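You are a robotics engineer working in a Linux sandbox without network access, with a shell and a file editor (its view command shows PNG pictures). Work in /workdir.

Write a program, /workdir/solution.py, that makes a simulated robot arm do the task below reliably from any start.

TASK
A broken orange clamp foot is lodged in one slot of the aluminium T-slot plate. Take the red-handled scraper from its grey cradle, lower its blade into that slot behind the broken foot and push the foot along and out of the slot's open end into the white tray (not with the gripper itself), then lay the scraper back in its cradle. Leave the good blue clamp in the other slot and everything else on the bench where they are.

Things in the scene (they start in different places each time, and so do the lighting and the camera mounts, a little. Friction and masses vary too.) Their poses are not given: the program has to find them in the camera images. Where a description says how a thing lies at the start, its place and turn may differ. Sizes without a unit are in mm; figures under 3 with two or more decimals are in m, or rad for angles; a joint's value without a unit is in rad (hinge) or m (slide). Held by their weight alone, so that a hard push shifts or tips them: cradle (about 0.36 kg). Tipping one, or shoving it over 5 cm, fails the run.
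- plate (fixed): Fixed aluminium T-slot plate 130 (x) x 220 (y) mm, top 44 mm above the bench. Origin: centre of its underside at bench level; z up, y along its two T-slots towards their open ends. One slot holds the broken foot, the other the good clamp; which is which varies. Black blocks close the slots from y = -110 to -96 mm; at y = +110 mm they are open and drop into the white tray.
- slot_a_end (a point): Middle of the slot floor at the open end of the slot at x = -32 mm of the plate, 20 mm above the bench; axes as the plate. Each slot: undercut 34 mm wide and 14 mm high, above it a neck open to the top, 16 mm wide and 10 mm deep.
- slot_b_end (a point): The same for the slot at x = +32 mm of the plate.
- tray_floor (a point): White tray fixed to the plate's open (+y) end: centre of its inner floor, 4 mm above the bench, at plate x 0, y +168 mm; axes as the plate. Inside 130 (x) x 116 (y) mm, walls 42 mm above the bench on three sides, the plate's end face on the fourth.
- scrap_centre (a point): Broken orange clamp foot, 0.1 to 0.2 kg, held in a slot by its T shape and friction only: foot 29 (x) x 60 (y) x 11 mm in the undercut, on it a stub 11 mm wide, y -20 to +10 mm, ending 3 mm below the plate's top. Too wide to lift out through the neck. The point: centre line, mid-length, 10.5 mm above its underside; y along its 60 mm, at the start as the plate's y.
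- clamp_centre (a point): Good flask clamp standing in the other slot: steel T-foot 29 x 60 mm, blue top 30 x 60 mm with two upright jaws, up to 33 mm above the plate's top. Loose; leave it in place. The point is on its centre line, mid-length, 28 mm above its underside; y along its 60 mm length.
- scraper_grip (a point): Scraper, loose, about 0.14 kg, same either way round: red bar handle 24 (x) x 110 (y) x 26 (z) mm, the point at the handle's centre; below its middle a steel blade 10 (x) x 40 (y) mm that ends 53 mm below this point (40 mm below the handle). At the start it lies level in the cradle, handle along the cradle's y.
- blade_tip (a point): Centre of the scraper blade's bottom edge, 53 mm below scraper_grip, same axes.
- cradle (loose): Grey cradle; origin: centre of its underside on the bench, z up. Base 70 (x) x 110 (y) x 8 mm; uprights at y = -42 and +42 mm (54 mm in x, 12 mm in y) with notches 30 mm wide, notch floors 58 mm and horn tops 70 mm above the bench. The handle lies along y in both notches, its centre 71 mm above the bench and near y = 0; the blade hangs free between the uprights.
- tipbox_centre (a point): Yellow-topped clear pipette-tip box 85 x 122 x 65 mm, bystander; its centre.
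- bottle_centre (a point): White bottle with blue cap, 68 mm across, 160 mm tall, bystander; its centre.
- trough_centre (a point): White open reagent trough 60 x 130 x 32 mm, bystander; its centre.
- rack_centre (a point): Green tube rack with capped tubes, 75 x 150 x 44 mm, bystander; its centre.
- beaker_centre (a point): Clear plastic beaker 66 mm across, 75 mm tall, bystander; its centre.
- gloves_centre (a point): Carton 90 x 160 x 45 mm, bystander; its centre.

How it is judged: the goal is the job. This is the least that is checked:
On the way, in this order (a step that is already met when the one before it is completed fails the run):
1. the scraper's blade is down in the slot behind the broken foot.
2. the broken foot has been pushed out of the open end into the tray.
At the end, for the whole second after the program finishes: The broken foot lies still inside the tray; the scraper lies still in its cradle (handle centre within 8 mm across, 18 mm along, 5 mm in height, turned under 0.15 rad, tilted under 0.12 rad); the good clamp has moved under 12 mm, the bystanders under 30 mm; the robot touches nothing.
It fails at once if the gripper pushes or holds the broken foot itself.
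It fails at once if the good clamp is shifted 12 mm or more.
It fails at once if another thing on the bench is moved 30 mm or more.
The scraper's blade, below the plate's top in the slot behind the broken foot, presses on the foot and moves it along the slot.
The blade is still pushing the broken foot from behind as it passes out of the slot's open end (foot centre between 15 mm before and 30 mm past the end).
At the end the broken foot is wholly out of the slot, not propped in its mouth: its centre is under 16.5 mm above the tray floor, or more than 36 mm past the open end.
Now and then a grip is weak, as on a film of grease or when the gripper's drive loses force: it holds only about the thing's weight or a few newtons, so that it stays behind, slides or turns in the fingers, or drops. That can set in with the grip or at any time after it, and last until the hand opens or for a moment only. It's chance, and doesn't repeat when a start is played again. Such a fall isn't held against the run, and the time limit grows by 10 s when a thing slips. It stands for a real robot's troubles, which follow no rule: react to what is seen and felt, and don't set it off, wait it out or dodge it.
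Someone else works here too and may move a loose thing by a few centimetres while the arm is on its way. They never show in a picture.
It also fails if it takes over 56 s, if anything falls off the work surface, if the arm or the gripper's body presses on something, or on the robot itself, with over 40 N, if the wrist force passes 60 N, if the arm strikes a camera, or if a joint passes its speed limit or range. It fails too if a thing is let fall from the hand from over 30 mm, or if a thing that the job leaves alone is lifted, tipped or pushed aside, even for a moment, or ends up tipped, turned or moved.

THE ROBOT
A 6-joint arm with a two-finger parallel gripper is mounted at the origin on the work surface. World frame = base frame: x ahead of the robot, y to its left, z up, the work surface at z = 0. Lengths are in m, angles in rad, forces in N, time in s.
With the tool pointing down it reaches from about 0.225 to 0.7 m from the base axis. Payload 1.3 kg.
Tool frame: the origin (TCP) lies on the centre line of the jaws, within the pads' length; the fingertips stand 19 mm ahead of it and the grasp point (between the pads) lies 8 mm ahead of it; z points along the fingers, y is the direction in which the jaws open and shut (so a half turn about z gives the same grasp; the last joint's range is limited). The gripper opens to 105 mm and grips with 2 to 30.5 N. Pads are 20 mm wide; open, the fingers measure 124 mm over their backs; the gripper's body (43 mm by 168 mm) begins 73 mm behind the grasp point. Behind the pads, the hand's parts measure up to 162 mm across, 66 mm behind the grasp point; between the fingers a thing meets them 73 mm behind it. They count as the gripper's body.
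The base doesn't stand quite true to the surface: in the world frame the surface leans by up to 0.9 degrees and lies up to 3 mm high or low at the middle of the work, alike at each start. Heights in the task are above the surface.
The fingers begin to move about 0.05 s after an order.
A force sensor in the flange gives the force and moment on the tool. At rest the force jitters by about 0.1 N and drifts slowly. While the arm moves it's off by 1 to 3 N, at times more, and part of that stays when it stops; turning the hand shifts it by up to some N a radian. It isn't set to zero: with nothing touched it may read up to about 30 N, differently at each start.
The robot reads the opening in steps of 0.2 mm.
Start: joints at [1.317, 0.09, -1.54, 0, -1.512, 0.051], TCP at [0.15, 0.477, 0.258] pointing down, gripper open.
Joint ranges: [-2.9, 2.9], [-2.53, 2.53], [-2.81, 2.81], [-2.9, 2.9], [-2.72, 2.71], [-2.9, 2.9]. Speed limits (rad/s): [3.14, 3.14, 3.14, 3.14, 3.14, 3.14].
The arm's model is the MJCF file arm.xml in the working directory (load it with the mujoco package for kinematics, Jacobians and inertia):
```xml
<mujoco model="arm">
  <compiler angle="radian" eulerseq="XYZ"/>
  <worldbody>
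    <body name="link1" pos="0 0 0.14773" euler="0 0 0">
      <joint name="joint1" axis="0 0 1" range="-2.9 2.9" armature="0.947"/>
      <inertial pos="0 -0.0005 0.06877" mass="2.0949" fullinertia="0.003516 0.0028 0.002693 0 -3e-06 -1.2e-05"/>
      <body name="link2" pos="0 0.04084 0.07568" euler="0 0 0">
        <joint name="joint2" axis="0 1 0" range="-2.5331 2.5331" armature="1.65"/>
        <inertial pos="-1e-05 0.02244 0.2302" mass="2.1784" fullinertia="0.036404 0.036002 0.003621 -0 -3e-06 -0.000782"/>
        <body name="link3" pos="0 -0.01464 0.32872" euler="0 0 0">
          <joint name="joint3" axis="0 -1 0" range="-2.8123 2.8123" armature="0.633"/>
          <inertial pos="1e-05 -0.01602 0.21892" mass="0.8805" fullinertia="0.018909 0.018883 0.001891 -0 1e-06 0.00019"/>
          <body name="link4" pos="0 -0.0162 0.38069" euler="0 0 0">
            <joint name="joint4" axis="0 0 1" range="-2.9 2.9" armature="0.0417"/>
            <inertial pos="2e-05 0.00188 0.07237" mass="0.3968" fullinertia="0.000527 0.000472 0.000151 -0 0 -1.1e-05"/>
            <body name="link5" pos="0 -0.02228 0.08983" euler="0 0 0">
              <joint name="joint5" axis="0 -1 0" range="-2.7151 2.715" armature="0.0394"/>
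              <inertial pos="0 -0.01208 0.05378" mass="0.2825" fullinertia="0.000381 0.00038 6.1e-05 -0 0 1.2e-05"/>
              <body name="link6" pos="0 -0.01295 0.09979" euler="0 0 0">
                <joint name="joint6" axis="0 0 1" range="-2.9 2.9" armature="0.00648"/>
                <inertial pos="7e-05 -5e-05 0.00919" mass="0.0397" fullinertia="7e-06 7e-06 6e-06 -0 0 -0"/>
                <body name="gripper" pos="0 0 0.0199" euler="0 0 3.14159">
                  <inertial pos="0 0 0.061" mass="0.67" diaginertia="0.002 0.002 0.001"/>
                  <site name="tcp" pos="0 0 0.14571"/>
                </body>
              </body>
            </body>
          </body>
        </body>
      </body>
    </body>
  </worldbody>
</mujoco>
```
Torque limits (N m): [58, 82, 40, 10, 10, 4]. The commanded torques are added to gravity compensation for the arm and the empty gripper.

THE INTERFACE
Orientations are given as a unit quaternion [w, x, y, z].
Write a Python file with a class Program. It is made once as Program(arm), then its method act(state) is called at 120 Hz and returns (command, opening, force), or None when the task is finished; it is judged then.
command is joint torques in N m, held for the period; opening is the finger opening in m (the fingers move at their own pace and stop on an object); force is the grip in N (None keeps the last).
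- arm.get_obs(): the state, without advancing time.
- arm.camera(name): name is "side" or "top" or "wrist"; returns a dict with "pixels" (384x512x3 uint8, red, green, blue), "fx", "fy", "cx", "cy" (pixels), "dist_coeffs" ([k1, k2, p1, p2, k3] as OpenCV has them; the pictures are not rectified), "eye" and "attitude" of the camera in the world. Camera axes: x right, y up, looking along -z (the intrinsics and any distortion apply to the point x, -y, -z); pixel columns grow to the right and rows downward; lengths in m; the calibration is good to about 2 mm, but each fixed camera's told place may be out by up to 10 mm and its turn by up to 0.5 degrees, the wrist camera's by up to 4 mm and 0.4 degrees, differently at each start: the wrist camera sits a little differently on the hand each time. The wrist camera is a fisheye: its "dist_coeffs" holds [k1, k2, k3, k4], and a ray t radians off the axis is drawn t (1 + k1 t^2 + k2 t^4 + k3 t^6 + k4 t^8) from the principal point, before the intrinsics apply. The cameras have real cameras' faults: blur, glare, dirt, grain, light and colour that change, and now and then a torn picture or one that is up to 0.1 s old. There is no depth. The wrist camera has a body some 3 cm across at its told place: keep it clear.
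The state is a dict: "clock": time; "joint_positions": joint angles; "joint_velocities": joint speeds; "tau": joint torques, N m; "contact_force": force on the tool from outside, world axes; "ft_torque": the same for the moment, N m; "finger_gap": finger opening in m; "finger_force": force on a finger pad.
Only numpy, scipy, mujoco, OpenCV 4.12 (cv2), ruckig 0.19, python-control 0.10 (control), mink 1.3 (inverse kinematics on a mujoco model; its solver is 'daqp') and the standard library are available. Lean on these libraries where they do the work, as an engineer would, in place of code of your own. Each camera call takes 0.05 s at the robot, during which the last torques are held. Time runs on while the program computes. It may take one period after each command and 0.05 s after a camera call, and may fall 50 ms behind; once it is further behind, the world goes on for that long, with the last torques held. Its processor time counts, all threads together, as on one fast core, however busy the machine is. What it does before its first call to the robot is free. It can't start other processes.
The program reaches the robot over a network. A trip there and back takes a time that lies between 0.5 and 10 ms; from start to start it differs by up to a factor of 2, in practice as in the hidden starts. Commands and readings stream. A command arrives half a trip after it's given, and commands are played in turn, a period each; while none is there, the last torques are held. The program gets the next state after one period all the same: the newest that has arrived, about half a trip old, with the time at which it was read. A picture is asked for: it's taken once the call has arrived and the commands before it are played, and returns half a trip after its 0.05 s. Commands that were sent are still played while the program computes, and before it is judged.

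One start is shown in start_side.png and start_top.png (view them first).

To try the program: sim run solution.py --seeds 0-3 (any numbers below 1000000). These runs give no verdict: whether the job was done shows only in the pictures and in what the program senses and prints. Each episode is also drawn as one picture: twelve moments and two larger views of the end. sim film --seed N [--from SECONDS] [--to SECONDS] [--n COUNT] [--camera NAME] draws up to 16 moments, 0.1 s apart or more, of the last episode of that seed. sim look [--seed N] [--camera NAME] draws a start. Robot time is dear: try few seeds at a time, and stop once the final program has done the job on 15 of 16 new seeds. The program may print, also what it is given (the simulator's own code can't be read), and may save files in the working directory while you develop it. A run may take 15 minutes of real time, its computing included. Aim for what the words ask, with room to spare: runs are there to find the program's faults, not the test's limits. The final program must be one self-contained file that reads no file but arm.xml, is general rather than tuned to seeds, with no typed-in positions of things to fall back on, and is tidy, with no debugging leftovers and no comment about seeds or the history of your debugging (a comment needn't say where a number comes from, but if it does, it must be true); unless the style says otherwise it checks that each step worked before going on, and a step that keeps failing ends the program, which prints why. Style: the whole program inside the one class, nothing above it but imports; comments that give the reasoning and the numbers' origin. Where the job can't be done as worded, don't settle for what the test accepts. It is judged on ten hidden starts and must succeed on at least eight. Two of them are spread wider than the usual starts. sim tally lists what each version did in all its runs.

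View /workdir/start_side.png

View /workdir/start_top.png

```bash
cd /workdir; ls -la; cat arm.xml; sim --help; nproc; python -V; pip list 2>/dev/null
```

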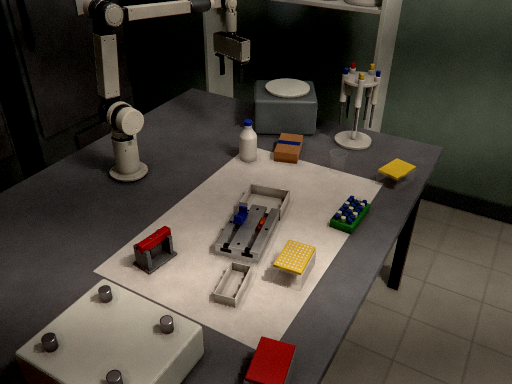

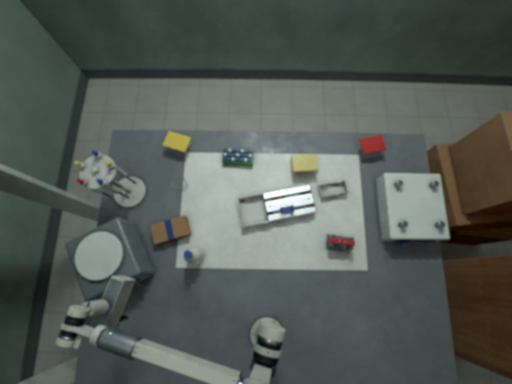

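```text
total 520
drwxr-xr-x  3 agent agent   4096 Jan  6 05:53 .
drwxr-xr-x 23 root  root    4096 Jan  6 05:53 ..
-rw-r--r--  1 agent agent   2062 Jan  1  1970 arm.xml
drwxr-xr-x  2 agent agent   4096 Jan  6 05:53 pics
-rw-r--r--  1 agent agent 301110 Jan  1  1970 start_side.png
-rw-r--r--  1 agent agent 209508 Jan  1  1970 start_top.png
<mujoco model="arm">
  <compiler angle="radian" eulerseq="XYZ"/>
  <worldbody>
    <body name="link1" pos="0 0 0.14773" euler="0 0 0">
      <joint name="joint1" axis="0 0 1" range="-2.9 2.9" armature="0.947"/>
      <inertial pos="0 -0.0005 0.06877" mass="2.0949" fullinertia="0.003516 0.0028 0.002693 0 -3e-06 -1.2e-05"/>
      <body name="link2" pos="0 0.04084 0.07568" euler="0 0 0">
        <joint name="joint2" axis="0 1 0" range="-2.5331 2.5331" armature="1.65"/>
        <inertial pos="-1e-05 0.02244 0.2302" mass="2.1784" fullinertia="0.036404 0.036002 0.003621 -0 -3e-06 -0.000782"/>
        <body name="link3" pos="0 -0.01464 0.32872" euler="0 0 0">
          <joint name="joint3" axis="0 -1 0" range="-2.8123 2.8123" armature="0.633"/>
          <inertial pos="1e-05 -0.01602 0.21892" mass="0.8805" fullinertia="0.018909 0.018883 0.001891 -0 1e-06 0.00019"/>
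          <body name="link4" pos="0 -0.0162 0.38069" euler="0 0 0">
            <joint name="joint4" axis="0 0 1" range="-2.9 2.9" armature="0.0417"/>
            <inertial pos="2e-05 0.00188 0.07237" mass="0.3968" fullinertia="0.000527 0.000472 0.000151 -0 0 -1.1e-05"/>
            <body name="link5" pos="0 -0.02228 0.08983" euler="0 0 0">
              <joint name="joint5" axis="0 -1 0" range="-2.7151 2.715" armature="0.0394"/>
              <inertial pos="0 -0.01208 0.05378" mass="0.2825" fullinertia="0.000381 0.00038 6.1e-05 -0 0 1.2e-05"/>
              <body name="link6" pos="0 -0.01295 0.09979" euler="0 0 0">
                <joint name="joint6" axis="0 0 1" range="-2.9 2.9" armature="0.00648"/>
                <inertial pos="7e-05 -5e-05 0.00919" mass="0.0397" fullinertia="7e-06 7e-06 6e-06 -0 0 -0"/>
                <body name="gripper" pos="0 0 0.0199" euler="0 0 3.14159">
                  <inertial pos="0 0 0.061" mass="0.67" diaginertia="0.002 0.002 0.001"/>
                  <site name="tcp" pos="0 0 0.14571"/>
                </body>
              </body>
            </body>
          </body>
        </body>
      </body>
    </body>
  </worldbody>
</mujoco>usage: sim [-h] {run,look,film,tally} ...

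positional arguments:
  {run,look,film,tally}

options:
  -h, --help            show this help message and exit
4
Python 3.13.15
```

```bash
cd /workdir; sim run --help; sim look --help; sim film --help; ls pics; sim look --seed 1 --camera wrist; for s in 1 2 3 4 5 6; do sim look --seed $s; done; ls pics; python -c "import matplotlib, PIL"
```

```text
usage: sim run [-h] [--seeds SEEDS] [--film] program

positional arguments:
  program

options:
  -h, --help     show this help message and exit
  --seeds SEEDS
  --film
usage: sim look [-h] [--seed SEED] [--camera CAMERA]

options:
  -h, --help       show this help message and exit
  --seed SEED
  --camera CAMERA
usage: sim film [-h] [--seed SEED] [--from START] [--to STOP] [--n N]
                [--camera CAMERA]

options:
  -h, --help       show this help message and exit
  --seed SEED
  --from START
  --to STOP
  --n N
  --camera CAMERA
picture: /workdir/pics/look_1.png
picture: /workdir/pics/look_2.png
picture: /workdir/pics/look_3.png
picture: /workdir/pics/look_4.png
picture: /workdir/pics/look_5.png
picture: /workdir/pics/look_6.png
picture: /workdir/pics/look_7.png
look_1.png
look_2.png
look_3.png
look_4.png
look_5.png
look_6.png
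look_7.png
```

View /workdir/pics/look_1.png

View /workdir/pics/look_2.png

```bash
cd /workdir; python -c "
import cv2,numpy as np
for i in range(1,8): print(cv2.imread(f'pics/look_{i}.png').shape)
"; python -c "import matplotlib; print('mpl')"
```

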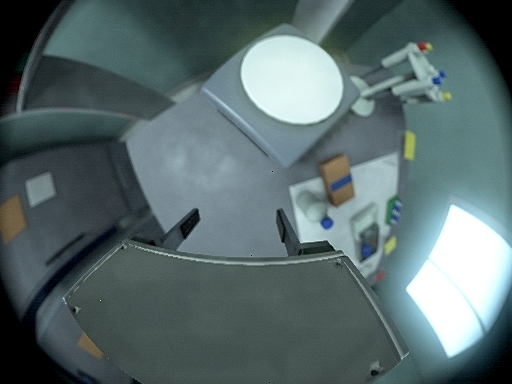

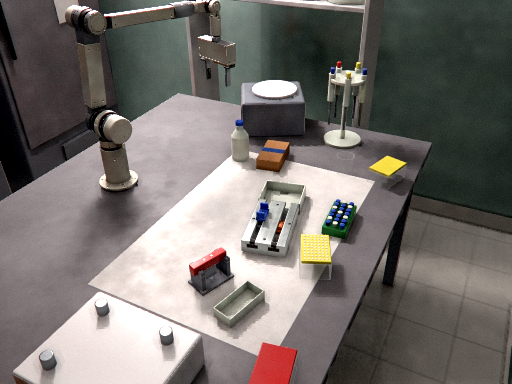

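```text
(384, 512, 3)
(384, 512, 3)
(384, 512, 3)
(384, 512, 3)
(384, 512, 3)
(384, 512, 3)
(384, 512, 3)
mpl
```

```bash
cd /workdir; for s in 1 2 3 4 5 6 7 8 9; do sim look --seed $s --camera top; done >/dev/null; python -c "
import cv2,numpy as np
a=[cv2.imread(f'pics/look_{i}.png') for i in range(2,8)]
cv2.imwrite('m1.png',np.vstack([np.hstack(a[:3]),np.hstack(a[3:])]))
a=[cv2.imread(f'pics/look_{i}.png') for i in range(8,17)]
cv2.imwrite('m2.png',np.vstack([np.hstack(a[:3]),np.hstack(a[3:6]),np.hstack(a[6:])]))
"
```

View /workdir/m1.png

View /workdir/m2.png

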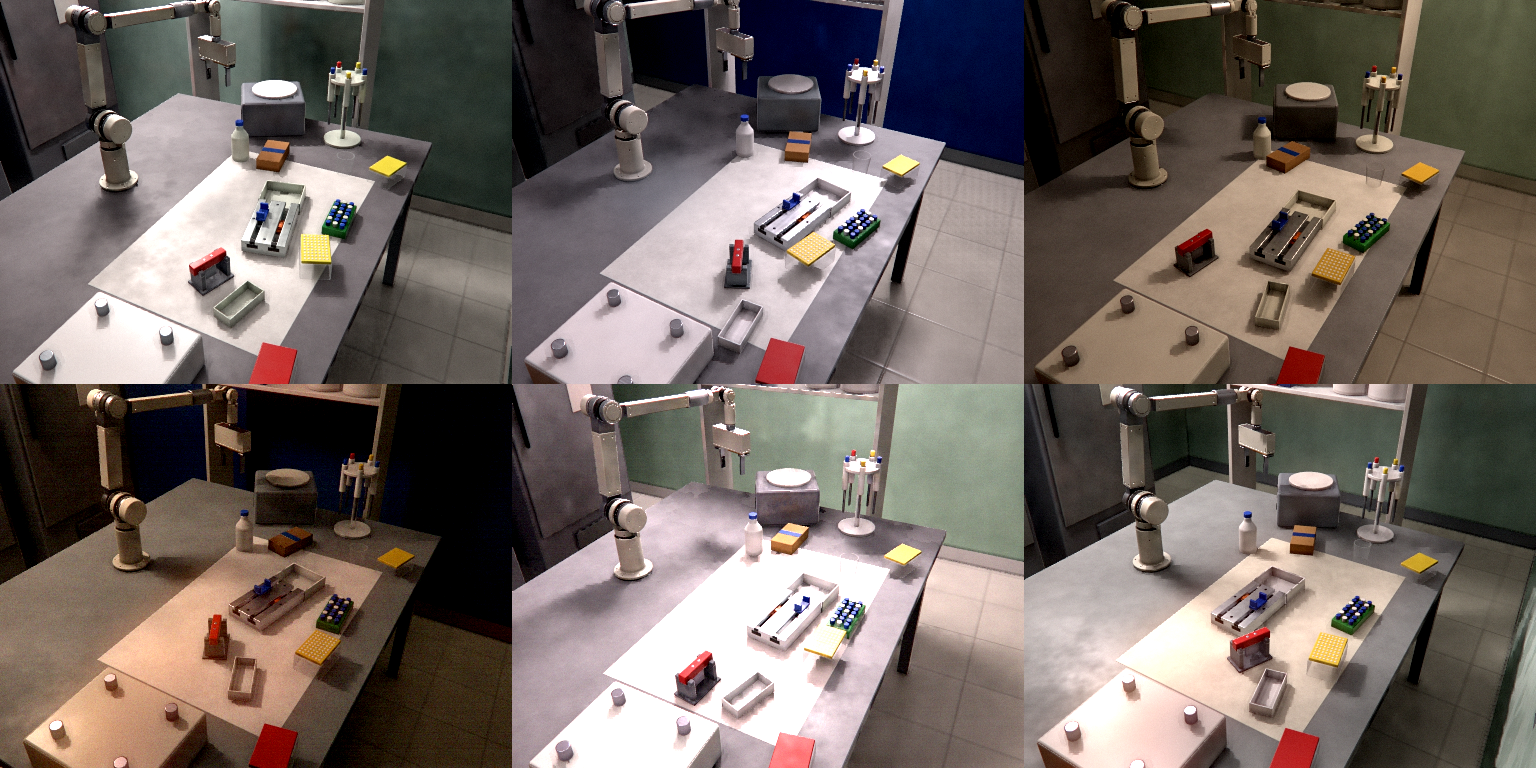

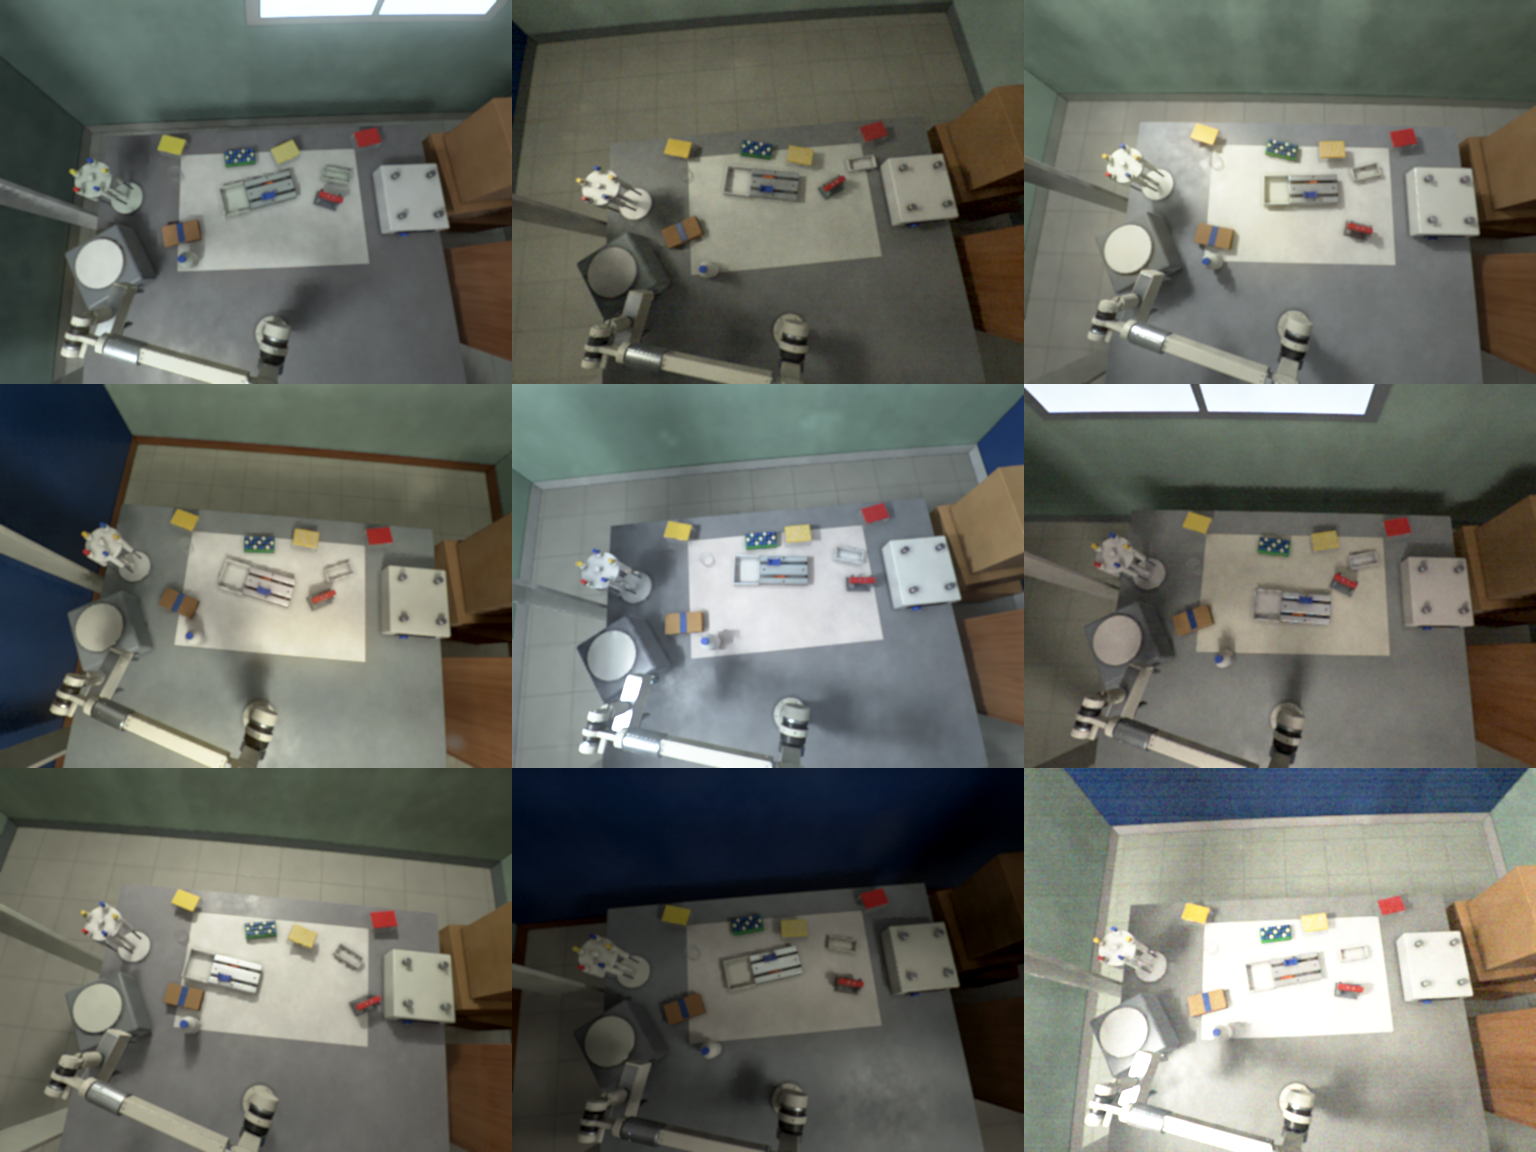

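```bash
cd /workdir; mkdir -p dev data; cat > dev/probe.py <<'E'
import numpy as np, mujoco, pickle, time, os
from scipy.spatial.transform import Rotation as Rot
from ruckig import Ruckig, InputParameter, Trajectory
class Program:
    def __init__(s, arm):
        s.arm=arm; s.m=mujoco.MjModel.from_xml_path('arm.xml'); s.d=mujoco.MjData(s.m)
        s.log=[]; s.pics=[]; s.g=s.run(); s.I=np.zeros(6); s.qr=None; s.vr=np.zeros(6); s.ar=np.zeros(6); s.open=0.105
    def fk(s,q):
        s.d.qpos[:]=q; mujoco.mj_kinematics(s.m,s.d); mujoco.mj_comPos(s.m,s.d)
        return s.d.site_xpos[0].copy(), s.d.site_xmat[0].reshape(3,3).copy()
    def ik(s,p,R,q):
        q=q.copy(); J=np.zeros((6,6))
        for i in range(60):
            a,B=s.fk(q); e=np.r_[p-a,Rot.from_matrix(R@B.T).as_rotvec()]
            mujoco.mj_jacSite(s.m,s.d,J[:3],J[3:],0); dq=np.linalg.solve(J.T@J+1e-5*np.eye(6),J.T@e)
            q+=dq*min(1,.3/max(1e-9,abs(dq).max()))
            if abs(e).max()<1e-6: break
        return q
    def go(s,p,yaw):
        R=Rot.from_euler('z',yaw).as_matrix()@np.diag([1,-1,-1.])
        q=s.ik(np.array(p),R,s.qr); print(p,yaw,q.round(2))
        i=InputParameter(6); i.current_position=s.qr; i.target_position=q; i.max_velocity=[1.5]*5+[2.2]; i.max_acceleration=[4]*5+[8]; i.max_jerk=[25]*6
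        T=Trajectory(6); Ruckig(6).calculate(i,T); t0=s.st['clock']
        while s.st['clock']-t0<T.duration+.6:
            s.qr,s.vr,s.ar=map(np.array,T.at_time(min(T.duration,s.st['clock']-t0))); yield
    def snap(s,n):
        c=s.arm.camera(n); c.update(name=n,q=np.array(s.st['joint_positions']),t=s.st['clock']); s.pics.append(c)
        if n=='wrist':
            p,R=s.fk(c['q']); print('cam',(R.T@(c['eye']-p)).round(4),Rot.from_matrix(R.T@Rot.from_quat(c['attitude'],scalar_first=True).as_matrix()).as_euler('xyz',degrees=True).round(2))
        for i in range(10): yield
    def run(s):
        print(s.st, s.fk(s.qr))
        for n in ('top','side','wrist'):
            yield from s.snap(n); print({k:v for k,v in s.pics[-1].items() if k!='pixels'})
        p,R=s.fk(s.qr); y0=np.arctan2(R[1,0],R[0,0]); print('yaw0',y0)
        yield from s.go([.3,.4,.3],y0-.4)
        for p,y in [([.45,.05,.22],y0-1.3),([.45,.05,.16],y0-1.3+1.57),([.45,-.05,.16],y0-1.3+1.57),([.45,-.25,.16],y0-1.3+1.57),([.45,-.25,.16],y0-1.3),([.45,-.2,.16],y0-1.3-1.57),([.45,.1,.16],y0-1.3-1.57)]:
            yield from s.go(p,y); yield from s.snap('wrist')
        s.open=0.024
        for i in range(120): yield
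        yield from s.snap('wrist')
        pickle.dump((s.log,s.pics),open(f'data/probe{len(os.listdir("data"))}.pkl','wb'))
    def act(s,st):
        s.st=st; q=np.array(st['joint_positions']); v=np.array(st['joint_velocities'])
        if s.qr is None: s.qr=q.copy()
        try: next(s.g)
        except StopIteration: return None
        s.d.qpos[:]=q; s.d.qvel[:]=0; mujoco.mj_forward(s.m,s.d); g=s.d.qfrc_bias.copy(); s.d.qvel[:]=s.vr; mujoco.mj_forward(s.m,s.d); c=s.d.qfrc_bias-g
        M=np.zeros((6,6)); 
        for k in range(6): mujoco.mj_mulM(s.m,s.d,M[k],np.eye(6)[k])
        w=22; e=s.qr-q; s.I+=M@e*w*w*5/120
        tau=M@(s.ar+w*w*e+1.6*w*(s.vr-v))+c+s.I
        s.log.append(np.r_[st['clock'],q,v,s.qr,s.vr,s.ar,tau,tau-M@s.ar-c,st['tau'],st['contact_force'],st['ft_torque'],st['finger_gap'],st['finger_force']])
        return tau,s.open,30
E
time sim run dev/probe.py --seeds 1; ls data
```

```text
seed 1: ran (16.85 s)
  peaks (forces smoothed over 0.04 s; joint_speed as a share of its limit): {'wrist_N': 1.58, 'joint_speed': 0.78}
  printed:
    {'clock': 0.0, 'joint_positions': array([ 1.31749931e+00,  9.09301912e-02, -1.54184118e+00,  1.08042335e-04,
           -1.51149201e+00,  5.05034114e-02]), 'joint_velocities': array([-4.05804196e-04,  4.23040572e-04, -1.86601271e-03, -9.89007125e-05,
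            2.35708709e-03,  1.80315864e-03]), 'tau': array([ 3.45599782e-02, -9.30608176e+00,  8.23646284e+00, -3.33125163e-01,
           -9.41873570e-03,  3.66865278e-03]), 'contact_force': array([ 0.58790878, -4.3015906 , -1.8794882 ]), 'ft_torque': array([-0.0432092 ,  0.01781523, -0.04644401]), 'finger_force': 0.0, 'finger_gap': 0.105076} (array([0.14938432, 0.47652703, 0.25622727]), array([[ 2.99151433e-01,  9.54205335e-01, -7.73687383e-04],
           [ 9.54201905e-01, -2.99152433e-01, -2.55848003e-03],
           [-2.67276576e-03,  2.71189940e-05, -9.99996428e-01]]))
    {'fx': 265.8285714285714, 'fy': 265.8285714285714, 'cx': 260.5285714285714, 'cy': 208.4142857142857, 'dist_coeffs': array([-0.0284,  0.    ,  0.    ,  0.    ,  0.    ]), 'eye': array([0.24203911, 0.02639451, 1.20554636]), 'attitude': array([-0.68762344, -0.08808645,  0.07775299,  0.71649791]), 'name': 'top', 'q': array([ 1.31749931e+00,  9.09301912e-02, -1.54184118e+00,  1.08042335e-04,
           -1.51149201e+00,  5.05034114e-02]), 't': 0.0}
    {'fx': 486.88000000000005, 'fy': 486.88000000000005, 'cx': 249.18, 'cy': 194.3, 'dist_coeffs': array([0.0161, 0.    , 0.    , 0.    , 0.    ]), 'eye': array([ 1.13714039, -1.10477667,  0.92962014]), 'attitude': array([0.85657947, 0.45696559, 0.12084306, 0.20700488]), 'name': 'side', 'q': array([ 1.31749236e+00,  9.09388740e-02, -1.54188224e+00,  1.10700275e-04,
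           -1.51149718e+00,  5.04962650e-02]), 't': 0.1333}
    cam [ 0.0767  0.023  -0.125 ] [ 1.6301e+02 -5.0000e-02  8.9970e+01]
    {'fx': 122.0, 'fy': 121.75999999999999, 'cx': 256.3, 'cy': 189.62, 'dist_coeffs': array([ 0.1013, -0.0175,  0.    ,  0.    ]), 'eye': array([0.19440072, 0.54310401, 0.38098583]), 'attitude': array([ 0.97747508, -0.14734627,  0.02296956, -0.14934505]), 'name': 'wrist', 'q': array([ 1.31749404e+00,  9.09396799e-02, -1.54190446e+00,  1.14966521e-04,
           -1.51150126e+00,  5.04938904e-02]), 't': 0.2667}
    yaw0 1.2669919682178148
    [0.3, 0.4, 0.3] 0.8669919682178148 [ 0.98  0.09 -1.45 -0.   -1.6   0.11]
    [0.45, 0.05, 0.22] -0.033008031782185254 [ 0.17 -0.04 -1.75  0.   -1.43  0.2 ]
    cam [ 0.0767  0.023  -0.125 ] [ 1.6301e+02 -5.0000e-02  8.9970e+01]
    [0.45, 0.05, 0.16] 1.5369919682178148 [ 0.17 -0.   -1.85 -0.   -1.3  -1.37]
    cam [ 0.0767  0.023  -0.125 ] [ 1.630e+02 -5.000e-02  8.997e+01]
    [0.45, -0.05, 0.16] 1.5369919682178148 [-0.05 -0.   -1.85 -0.   -1.3  -1.59]
    cam [ 0.0767  0.023  -0.125 ] [ 1.630e+02 -5.000e-02  8.997e+01]
    [0.45, -0.25, 0.16] 1.5369919682178148 [-0.46  0.18 -1.65 -0.   -1.31 -2.  ]
    cam [ 0.0767  0.023  -0.125 ] [ 1.6301e+02 -5.0000e-02  8.9980e+01]
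    [0.45, -0.25, 0.16] -0.033008031782185254 [-0.46  0.18 -1.65  0.   -1.31 -0.43]
    cam [ 0.0767  0.023  -0.125 ] [ 1.630e+02 -5.000e-02  8.997e+01]
    [0.45, -0.2, 0.16] -1.6030080317821853 [-0.37  0.12 -1.72 -0.   -1.3   1.24]
    cam [ 0.0767  0.023  -0.125 ] [ 1.6301e+02 -5.0000e-02  8.9980e+01]
    [0.45, 0.1, 0.16] -1.6030080317821853 [ 0.27  0.02 -1.82 -0.   -1.3   1.88]
    cam [ 0.0767  0.023  -0.125 ] [ 1.6301e+02 -5.0000e-02  8.9970e+01]
    cam [ 0.0767  0.023  -0.125 ] [ 1.6301e+02 -5.0000e-02  8.9970e+01]
seed 1 drawn, picture: /workdir/pics/film_1_1.png
1 run
probe0.pkl

real	0m22.448s
user	0m0.053s
sys	0m0.008s
```

```bash
cd /workdir; cat > dev/v1.py <<'E'
import pickle,numpy as np,cv2
import matplotlib; matplotlib.use('Agg'); import matplotlib.pyplot as plt
log,pics=pickle.load(open('data/probe0.pkl','rb')); L=np.array(log)
a=[p['pixels'][...,::-1] for p in pics[2:]]
cv2.imwrite('m1.png',np.vstack([np.hstack(a[:3]),np.hstack(a[3:6]),np.hstack(a[6:9])]))
t=L[:,0];q,v,qr,vr,ar,tau,res,tm=[L[:,1+6*i:7+6*i] for i in range(8)]
f,A=plt.subplots(7,3,figsize=(20,14))
for j in range(6):
    A[j,0].plot(t,(qr-q)[:,j]*1e3);A[j,1].plot(t,res[:,j]);A[j,1].plot(t,vr[:,j]);A[j,2].plot(v[:,j],res[:,j],'.',ms=2)
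A[6,0].plot(t,L[:,49:52]);A[6,1].plot(t,L[:,52:55]);A[6,2].plot(t,L[:,55])
for x in A.flat:x.grid()
plt.tight_layout();plt.savefig('m2.png',dpi=80); print(np.diff(t)[:40].round(4))
E
python dev/v1.py
```

View /workdir/m1.png

View /workdir/m2.png

```text
[0.0583 0.0084 0.0083 0.0083 0.0084 0.0083 0.0083 0.0084 0.0083 0.0083
 0.0584 0.0083 0.0083 0.0084 0.0083 0.0083 0.0084 0.0083 0.0083 0.0084
 0.0583 0.0083 0.0084 0.0083 0.0083 0.0084 0.0083 0.0083 0.0084 0.0083
 0.0083 0.0084 0.0083 0.0083 0.0084 0.0083 0.0083 0.0084 0.0083 0.0083]
```

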